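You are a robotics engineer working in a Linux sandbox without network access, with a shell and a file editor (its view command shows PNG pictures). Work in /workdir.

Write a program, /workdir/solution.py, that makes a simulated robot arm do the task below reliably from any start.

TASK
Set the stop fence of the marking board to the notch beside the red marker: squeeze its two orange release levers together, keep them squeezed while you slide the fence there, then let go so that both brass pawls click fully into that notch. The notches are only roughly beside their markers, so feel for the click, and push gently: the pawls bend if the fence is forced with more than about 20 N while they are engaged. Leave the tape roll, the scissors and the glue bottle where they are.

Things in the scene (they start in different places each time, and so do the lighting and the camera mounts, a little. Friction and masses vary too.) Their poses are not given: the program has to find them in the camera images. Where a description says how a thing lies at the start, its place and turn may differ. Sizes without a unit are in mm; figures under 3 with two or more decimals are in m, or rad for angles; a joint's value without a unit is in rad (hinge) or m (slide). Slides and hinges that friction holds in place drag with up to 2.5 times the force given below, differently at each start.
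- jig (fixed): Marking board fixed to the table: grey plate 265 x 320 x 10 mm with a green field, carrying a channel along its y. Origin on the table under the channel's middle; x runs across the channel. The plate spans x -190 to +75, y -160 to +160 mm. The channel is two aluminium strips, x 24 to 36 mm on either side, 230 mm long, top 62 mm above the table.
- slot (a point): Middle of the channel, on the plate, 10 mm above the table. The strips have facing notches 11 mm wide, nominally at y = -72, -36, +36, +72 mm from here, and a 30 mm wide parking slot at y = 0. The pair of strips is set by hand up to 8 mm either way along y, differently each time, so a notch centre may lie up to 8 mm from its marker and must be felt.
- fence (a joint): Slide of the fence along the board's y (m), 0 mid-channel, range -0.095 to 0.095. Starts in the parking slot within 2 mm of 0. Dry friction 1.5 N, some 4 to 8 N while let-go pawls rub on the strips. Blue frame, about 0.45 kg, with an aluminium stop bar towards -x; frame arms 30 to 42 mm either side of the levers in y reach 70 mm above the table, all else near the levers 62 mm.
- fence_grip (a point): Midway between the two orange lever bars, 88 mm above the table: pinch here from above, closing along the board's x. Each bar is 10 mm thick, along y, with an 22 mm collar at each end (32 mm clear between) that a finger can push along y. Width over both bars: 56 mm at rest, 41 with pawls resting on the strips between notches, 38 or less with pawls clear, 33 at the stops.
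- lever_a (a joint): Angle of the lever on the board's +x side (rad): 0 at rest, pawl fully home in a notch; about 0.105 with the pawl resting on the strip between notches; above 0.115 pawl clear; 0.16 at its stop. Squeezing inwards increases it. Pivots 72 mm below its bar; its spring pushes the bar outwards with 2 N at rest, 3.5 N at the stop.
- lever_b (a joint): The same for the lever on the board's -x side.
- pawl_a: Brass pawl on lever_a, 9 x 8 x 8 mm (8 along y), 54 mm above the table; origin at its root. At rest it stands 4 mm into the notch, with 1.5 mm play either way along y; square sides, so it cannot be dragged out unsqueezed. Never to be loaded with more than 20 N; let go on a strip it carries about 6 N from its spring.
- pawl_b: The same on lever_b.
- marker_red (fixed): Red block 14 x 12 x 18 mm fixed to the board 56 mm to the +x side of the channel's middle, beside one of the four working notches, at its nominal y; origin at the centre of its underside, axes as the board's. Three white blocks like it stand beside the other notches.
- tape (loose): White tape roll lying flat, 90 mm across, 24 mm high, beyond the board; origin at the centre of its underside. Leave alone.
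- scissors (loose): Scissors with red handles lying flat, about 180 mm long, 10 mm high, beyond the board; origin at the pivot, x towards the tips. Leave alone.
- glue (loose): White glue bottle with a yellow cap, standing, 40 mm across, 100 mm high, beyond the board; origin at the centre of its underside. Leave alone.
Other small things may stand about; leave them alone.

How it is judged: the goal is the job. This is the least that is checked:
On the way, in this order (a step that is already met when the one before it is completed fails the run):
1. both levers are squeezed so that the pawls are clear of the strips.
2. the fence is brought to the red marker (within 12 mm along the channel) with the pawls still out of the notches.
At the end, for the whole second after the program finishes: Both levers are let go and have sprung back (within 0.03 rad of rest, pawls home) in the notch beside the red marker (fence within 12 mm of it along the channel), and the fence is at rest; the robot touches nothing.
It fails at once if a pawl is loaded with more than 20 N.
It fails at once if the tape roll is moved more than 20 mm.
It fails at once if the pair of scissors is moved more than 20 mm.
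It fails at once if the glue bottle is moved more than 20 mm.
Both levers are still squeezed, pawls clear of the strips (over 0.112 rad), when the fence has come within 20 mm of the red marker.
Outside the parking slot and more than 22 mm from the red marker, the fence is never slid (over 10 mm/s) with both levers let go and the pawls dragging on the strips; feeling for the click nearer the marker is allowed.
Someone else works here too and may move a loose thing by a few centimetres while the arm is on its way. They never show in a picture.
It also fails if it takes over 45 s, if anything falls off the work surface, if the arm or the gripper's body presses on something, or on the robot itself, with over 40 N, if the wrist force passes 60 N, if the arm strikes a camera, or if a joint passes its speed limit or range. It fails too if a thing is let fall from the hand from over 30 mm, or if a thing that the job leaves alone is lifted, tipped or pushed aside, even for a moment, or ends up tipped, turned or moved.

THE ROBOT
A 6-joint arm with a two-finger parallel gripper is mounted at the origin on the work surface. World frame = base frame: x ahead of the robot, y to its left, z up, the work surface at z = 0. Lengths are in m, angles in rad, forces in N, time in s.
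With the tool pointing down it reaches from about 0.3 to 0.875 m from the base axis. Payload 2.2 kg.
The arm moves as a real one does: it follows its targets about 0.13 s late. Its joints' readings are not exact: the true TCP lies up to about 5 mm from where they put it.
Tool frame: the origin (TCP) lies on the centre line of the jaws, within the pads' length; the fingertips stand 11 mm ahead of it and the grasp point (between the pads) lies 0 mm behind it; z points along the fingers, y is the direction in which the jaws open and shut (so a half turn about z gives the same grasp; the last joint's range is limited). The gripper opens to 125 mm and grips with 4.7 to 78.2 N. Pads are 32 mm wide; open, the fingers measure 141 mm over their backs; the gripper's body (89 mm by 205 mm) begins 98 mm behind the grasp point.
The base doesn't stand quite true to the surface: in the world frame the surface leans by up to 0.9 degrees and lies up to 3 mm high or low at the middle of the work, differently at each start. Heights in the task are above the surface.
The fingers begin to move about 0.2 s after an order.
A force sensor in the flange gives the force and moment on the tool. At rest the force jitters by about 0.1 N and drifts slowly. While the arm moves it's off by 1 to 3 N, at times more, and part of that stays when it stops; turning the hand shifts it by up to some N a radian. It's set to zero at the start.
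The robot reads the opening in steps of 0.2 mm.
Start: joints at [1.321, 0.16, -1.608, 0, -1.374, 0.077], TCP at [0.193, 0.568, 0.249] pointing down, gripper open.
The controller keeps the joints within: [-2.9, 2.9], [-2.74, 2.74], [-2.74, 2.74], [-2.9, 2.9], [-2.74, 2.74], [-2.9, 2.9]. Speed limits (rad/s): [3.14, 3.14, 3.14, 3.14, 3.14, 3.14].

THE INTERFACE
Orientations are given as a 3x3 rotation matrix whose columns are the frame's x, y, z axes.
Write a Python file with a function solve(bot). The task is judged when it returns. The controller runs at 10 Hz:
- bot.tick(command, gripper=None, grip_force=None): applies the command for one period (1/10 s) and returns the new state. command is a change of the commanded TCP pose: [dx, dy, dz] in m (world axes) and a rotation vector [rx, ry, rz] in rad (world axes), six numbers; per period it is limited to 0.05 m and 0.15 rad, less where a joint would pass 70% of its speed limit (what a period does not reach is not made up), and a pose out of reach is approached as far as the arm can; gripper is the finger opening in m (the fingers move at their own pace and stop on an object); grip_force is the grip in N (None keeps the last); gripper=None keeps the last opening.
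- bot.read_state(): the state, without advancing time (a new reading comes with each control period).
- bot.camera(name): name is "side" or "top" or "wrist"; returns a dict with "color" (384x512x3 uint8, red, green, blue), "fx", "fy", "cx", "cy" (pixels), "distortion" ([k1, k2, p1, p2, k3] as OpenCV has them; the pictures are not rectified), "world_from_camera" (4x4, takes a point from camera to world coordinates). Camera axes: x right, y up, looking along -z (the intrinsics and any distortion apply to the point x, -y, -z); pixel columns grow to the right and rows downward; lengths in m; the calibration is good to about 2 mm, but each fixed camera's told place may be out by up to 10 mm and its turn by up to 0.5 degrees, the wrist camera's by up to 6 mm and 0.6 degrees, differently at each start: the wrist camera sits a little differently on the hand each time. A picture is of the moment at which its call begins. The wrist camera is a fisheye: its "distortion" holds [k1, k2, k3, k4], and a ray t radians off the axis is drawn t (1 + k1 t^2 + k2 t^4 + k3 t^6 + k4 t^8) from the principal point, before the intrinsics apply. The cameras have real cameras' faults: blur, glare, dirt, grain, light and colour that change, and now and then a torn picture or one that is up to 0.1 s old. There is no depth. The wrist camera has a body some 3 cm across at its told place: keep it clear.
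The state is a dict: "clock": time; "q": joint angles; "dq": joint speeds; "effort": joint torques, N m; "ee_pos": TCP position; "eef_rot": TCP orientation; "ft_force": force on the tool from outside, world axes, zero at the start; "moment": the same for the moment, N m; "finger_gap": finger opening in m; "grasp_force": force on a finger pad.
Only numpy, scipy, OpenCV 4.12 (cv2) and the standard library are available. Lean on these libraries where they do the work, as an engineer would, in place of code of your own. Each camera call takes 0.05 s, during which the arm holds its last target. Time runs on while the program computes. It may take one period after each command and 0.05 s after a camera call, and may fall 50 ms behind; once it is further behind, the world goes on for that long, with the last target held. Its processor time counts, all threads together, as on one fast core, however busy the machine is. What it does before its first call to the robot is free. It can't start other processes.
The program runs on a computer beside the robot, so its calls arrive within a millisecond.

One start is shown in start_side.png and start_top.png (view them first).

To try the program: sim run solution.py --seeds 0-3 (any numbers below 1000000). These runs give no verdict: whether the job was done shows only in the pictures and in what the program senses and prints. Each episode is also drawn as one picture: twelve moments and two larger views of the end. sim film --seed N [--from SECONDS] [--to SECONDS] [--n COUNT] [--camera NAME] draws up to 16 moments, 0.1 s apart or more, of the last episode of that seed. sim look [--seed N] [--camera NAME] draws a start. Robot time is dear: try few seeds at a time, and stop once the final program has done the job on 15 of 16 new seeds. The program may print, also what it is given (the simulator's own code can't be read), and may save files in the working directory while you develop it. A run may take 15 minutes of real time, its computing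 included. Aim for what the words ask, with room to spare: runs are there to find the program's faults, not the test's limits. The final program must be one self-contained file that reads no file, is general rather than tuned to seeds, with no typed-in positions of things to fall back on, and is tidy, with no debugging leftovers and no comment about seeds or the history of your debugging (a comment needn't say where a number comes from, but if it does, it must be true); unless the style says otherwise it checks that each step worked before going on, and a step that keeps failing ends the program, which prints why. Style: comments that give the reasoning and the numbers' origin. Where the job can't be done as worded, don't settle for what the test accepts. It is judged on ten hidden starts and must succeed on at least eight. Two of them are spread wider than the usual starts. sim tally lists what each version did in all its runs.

View /workdir/start_side.png

View /workdir/start_top.png

```bash
cd /workdir; ls -la; sim --help; sim run --help; sim look --help; sim film --help; nproc; python3 -V
```

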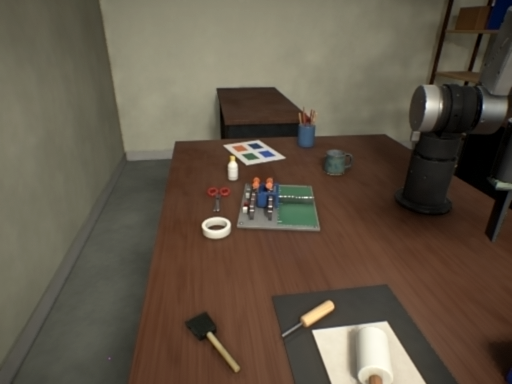

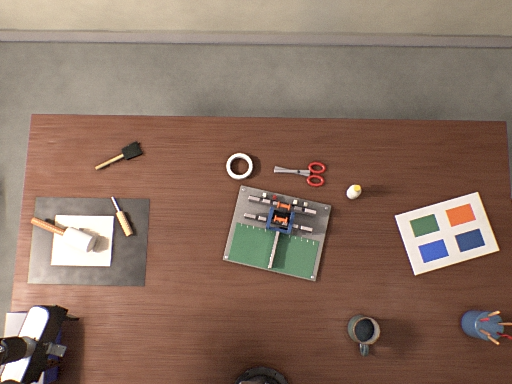

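```text
total 512
drwxr-xr-x  3 agent agent   4096 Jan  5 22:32 .
drwxr-xr-x 23 root  root    4096 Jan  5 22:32 ..
drwxr-xr-x  2 agent agent   4096 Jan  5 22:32 pics
-rw-r--r--  1 agent agent 203739 Jan  1  1970 start_side.png
-rw-r--r--  1 agent agent 303402 Jan  1  1970 start_top.png
usage: sim [-h] {run,look,film,tally} ...

positional arguments:
  {run,look,film,tally}

options:
  -h, --help            show this help message and exit
usage: sim run [-h] [--seeds SEEDS] [--film] program

positional arguments:
  program

options:
  -h, --help     show this help message and exit
  --seeds SEEDS
  --film
usage: sim look [-h] [--seed SEED] [--camera CAMERA]

options:
  -h, --help       show this help message and exit
  --seed SEED
  --camera CAMERA
usage: sim film [-h] [--seed SEED] [--from START] [--to STOP] [--n N]
                [--camera CAMERA]

options:
  -h, --help       show this help message and exit
  --seed SEED
  --from START
  --to STOP
  --n N
  --camera CAMERA
4
Python 3.13.15
```

```bash
cd /workdir; for s in 1 2 3 4 5 6; do sim look --seed $s --camera top; done; sim look --seed 1 --camera wrist; ls pics; python3 -c "
import cv2
a=cv2.imread('start_top.png');cv2.imwrite('z.png',cv2.resize(a[170:290,210:350],None,fx=7,fy=7,interpolation=cv2.INTER_CUBIC))"
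```

View /workdir/z.png

```text
picture: /workdir/pics/look_1.png
picture: /workdir/pics/look_2.png
picture: /workdir/pics/look_3.png
picture: /workdir/pics/look_4.png
picture: /workdir/pics/look_5.png
picture: /workdir/pics/look_6.png
picture: /workdir/pics/look_7.png
look_1.png
look_2.png
look_3.png
look_4.png
look_5.png
look_6.png
look_7.png
```

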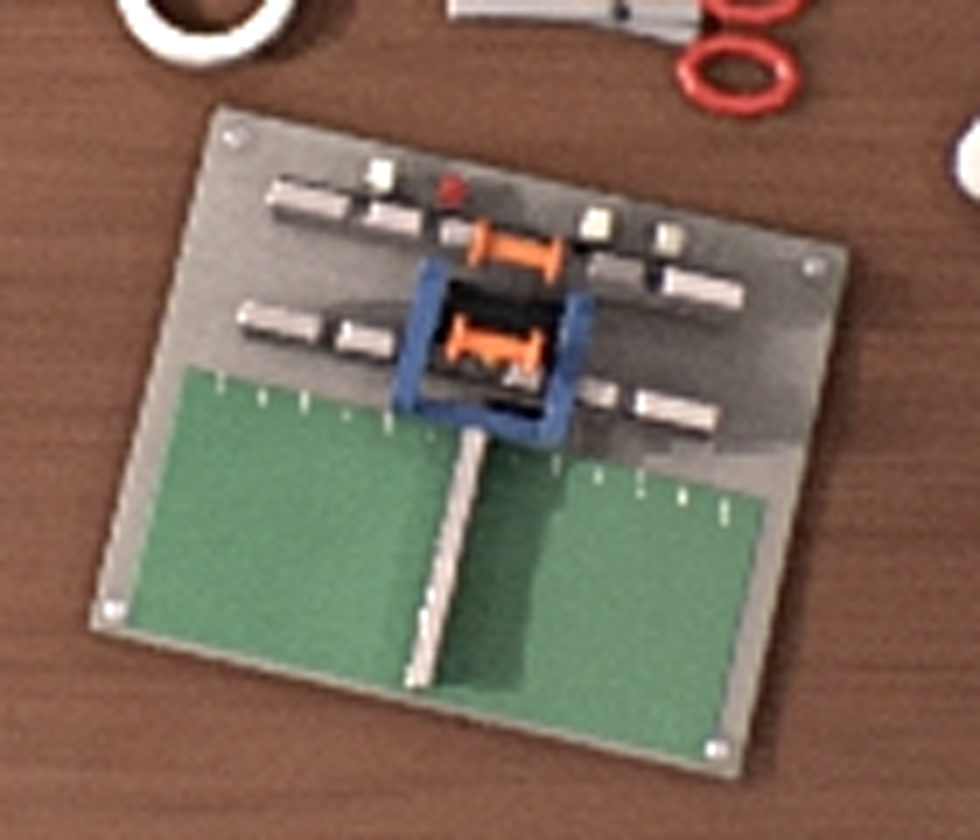

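```bash
cd /workdir; python3 -c "
import cv2,numpy as np
a=[cv2.imread(f'pics/look_{i}.png') for i in range(1,8)];print([x.shape for x in a])
cv2.imwrite('z.png',np.vstack([np.hstack(a[:3]),np.hstack(a[3:6])]))"
```

View /workdir/z.png

View /workdir/pics/look_7.png

```text
[(384, 512, 3), (384, 512, 3), (384, 512, 3), (384, 512, 3), (384, 512, 3), (384, 512, 3), (384, 512, 3)]
```

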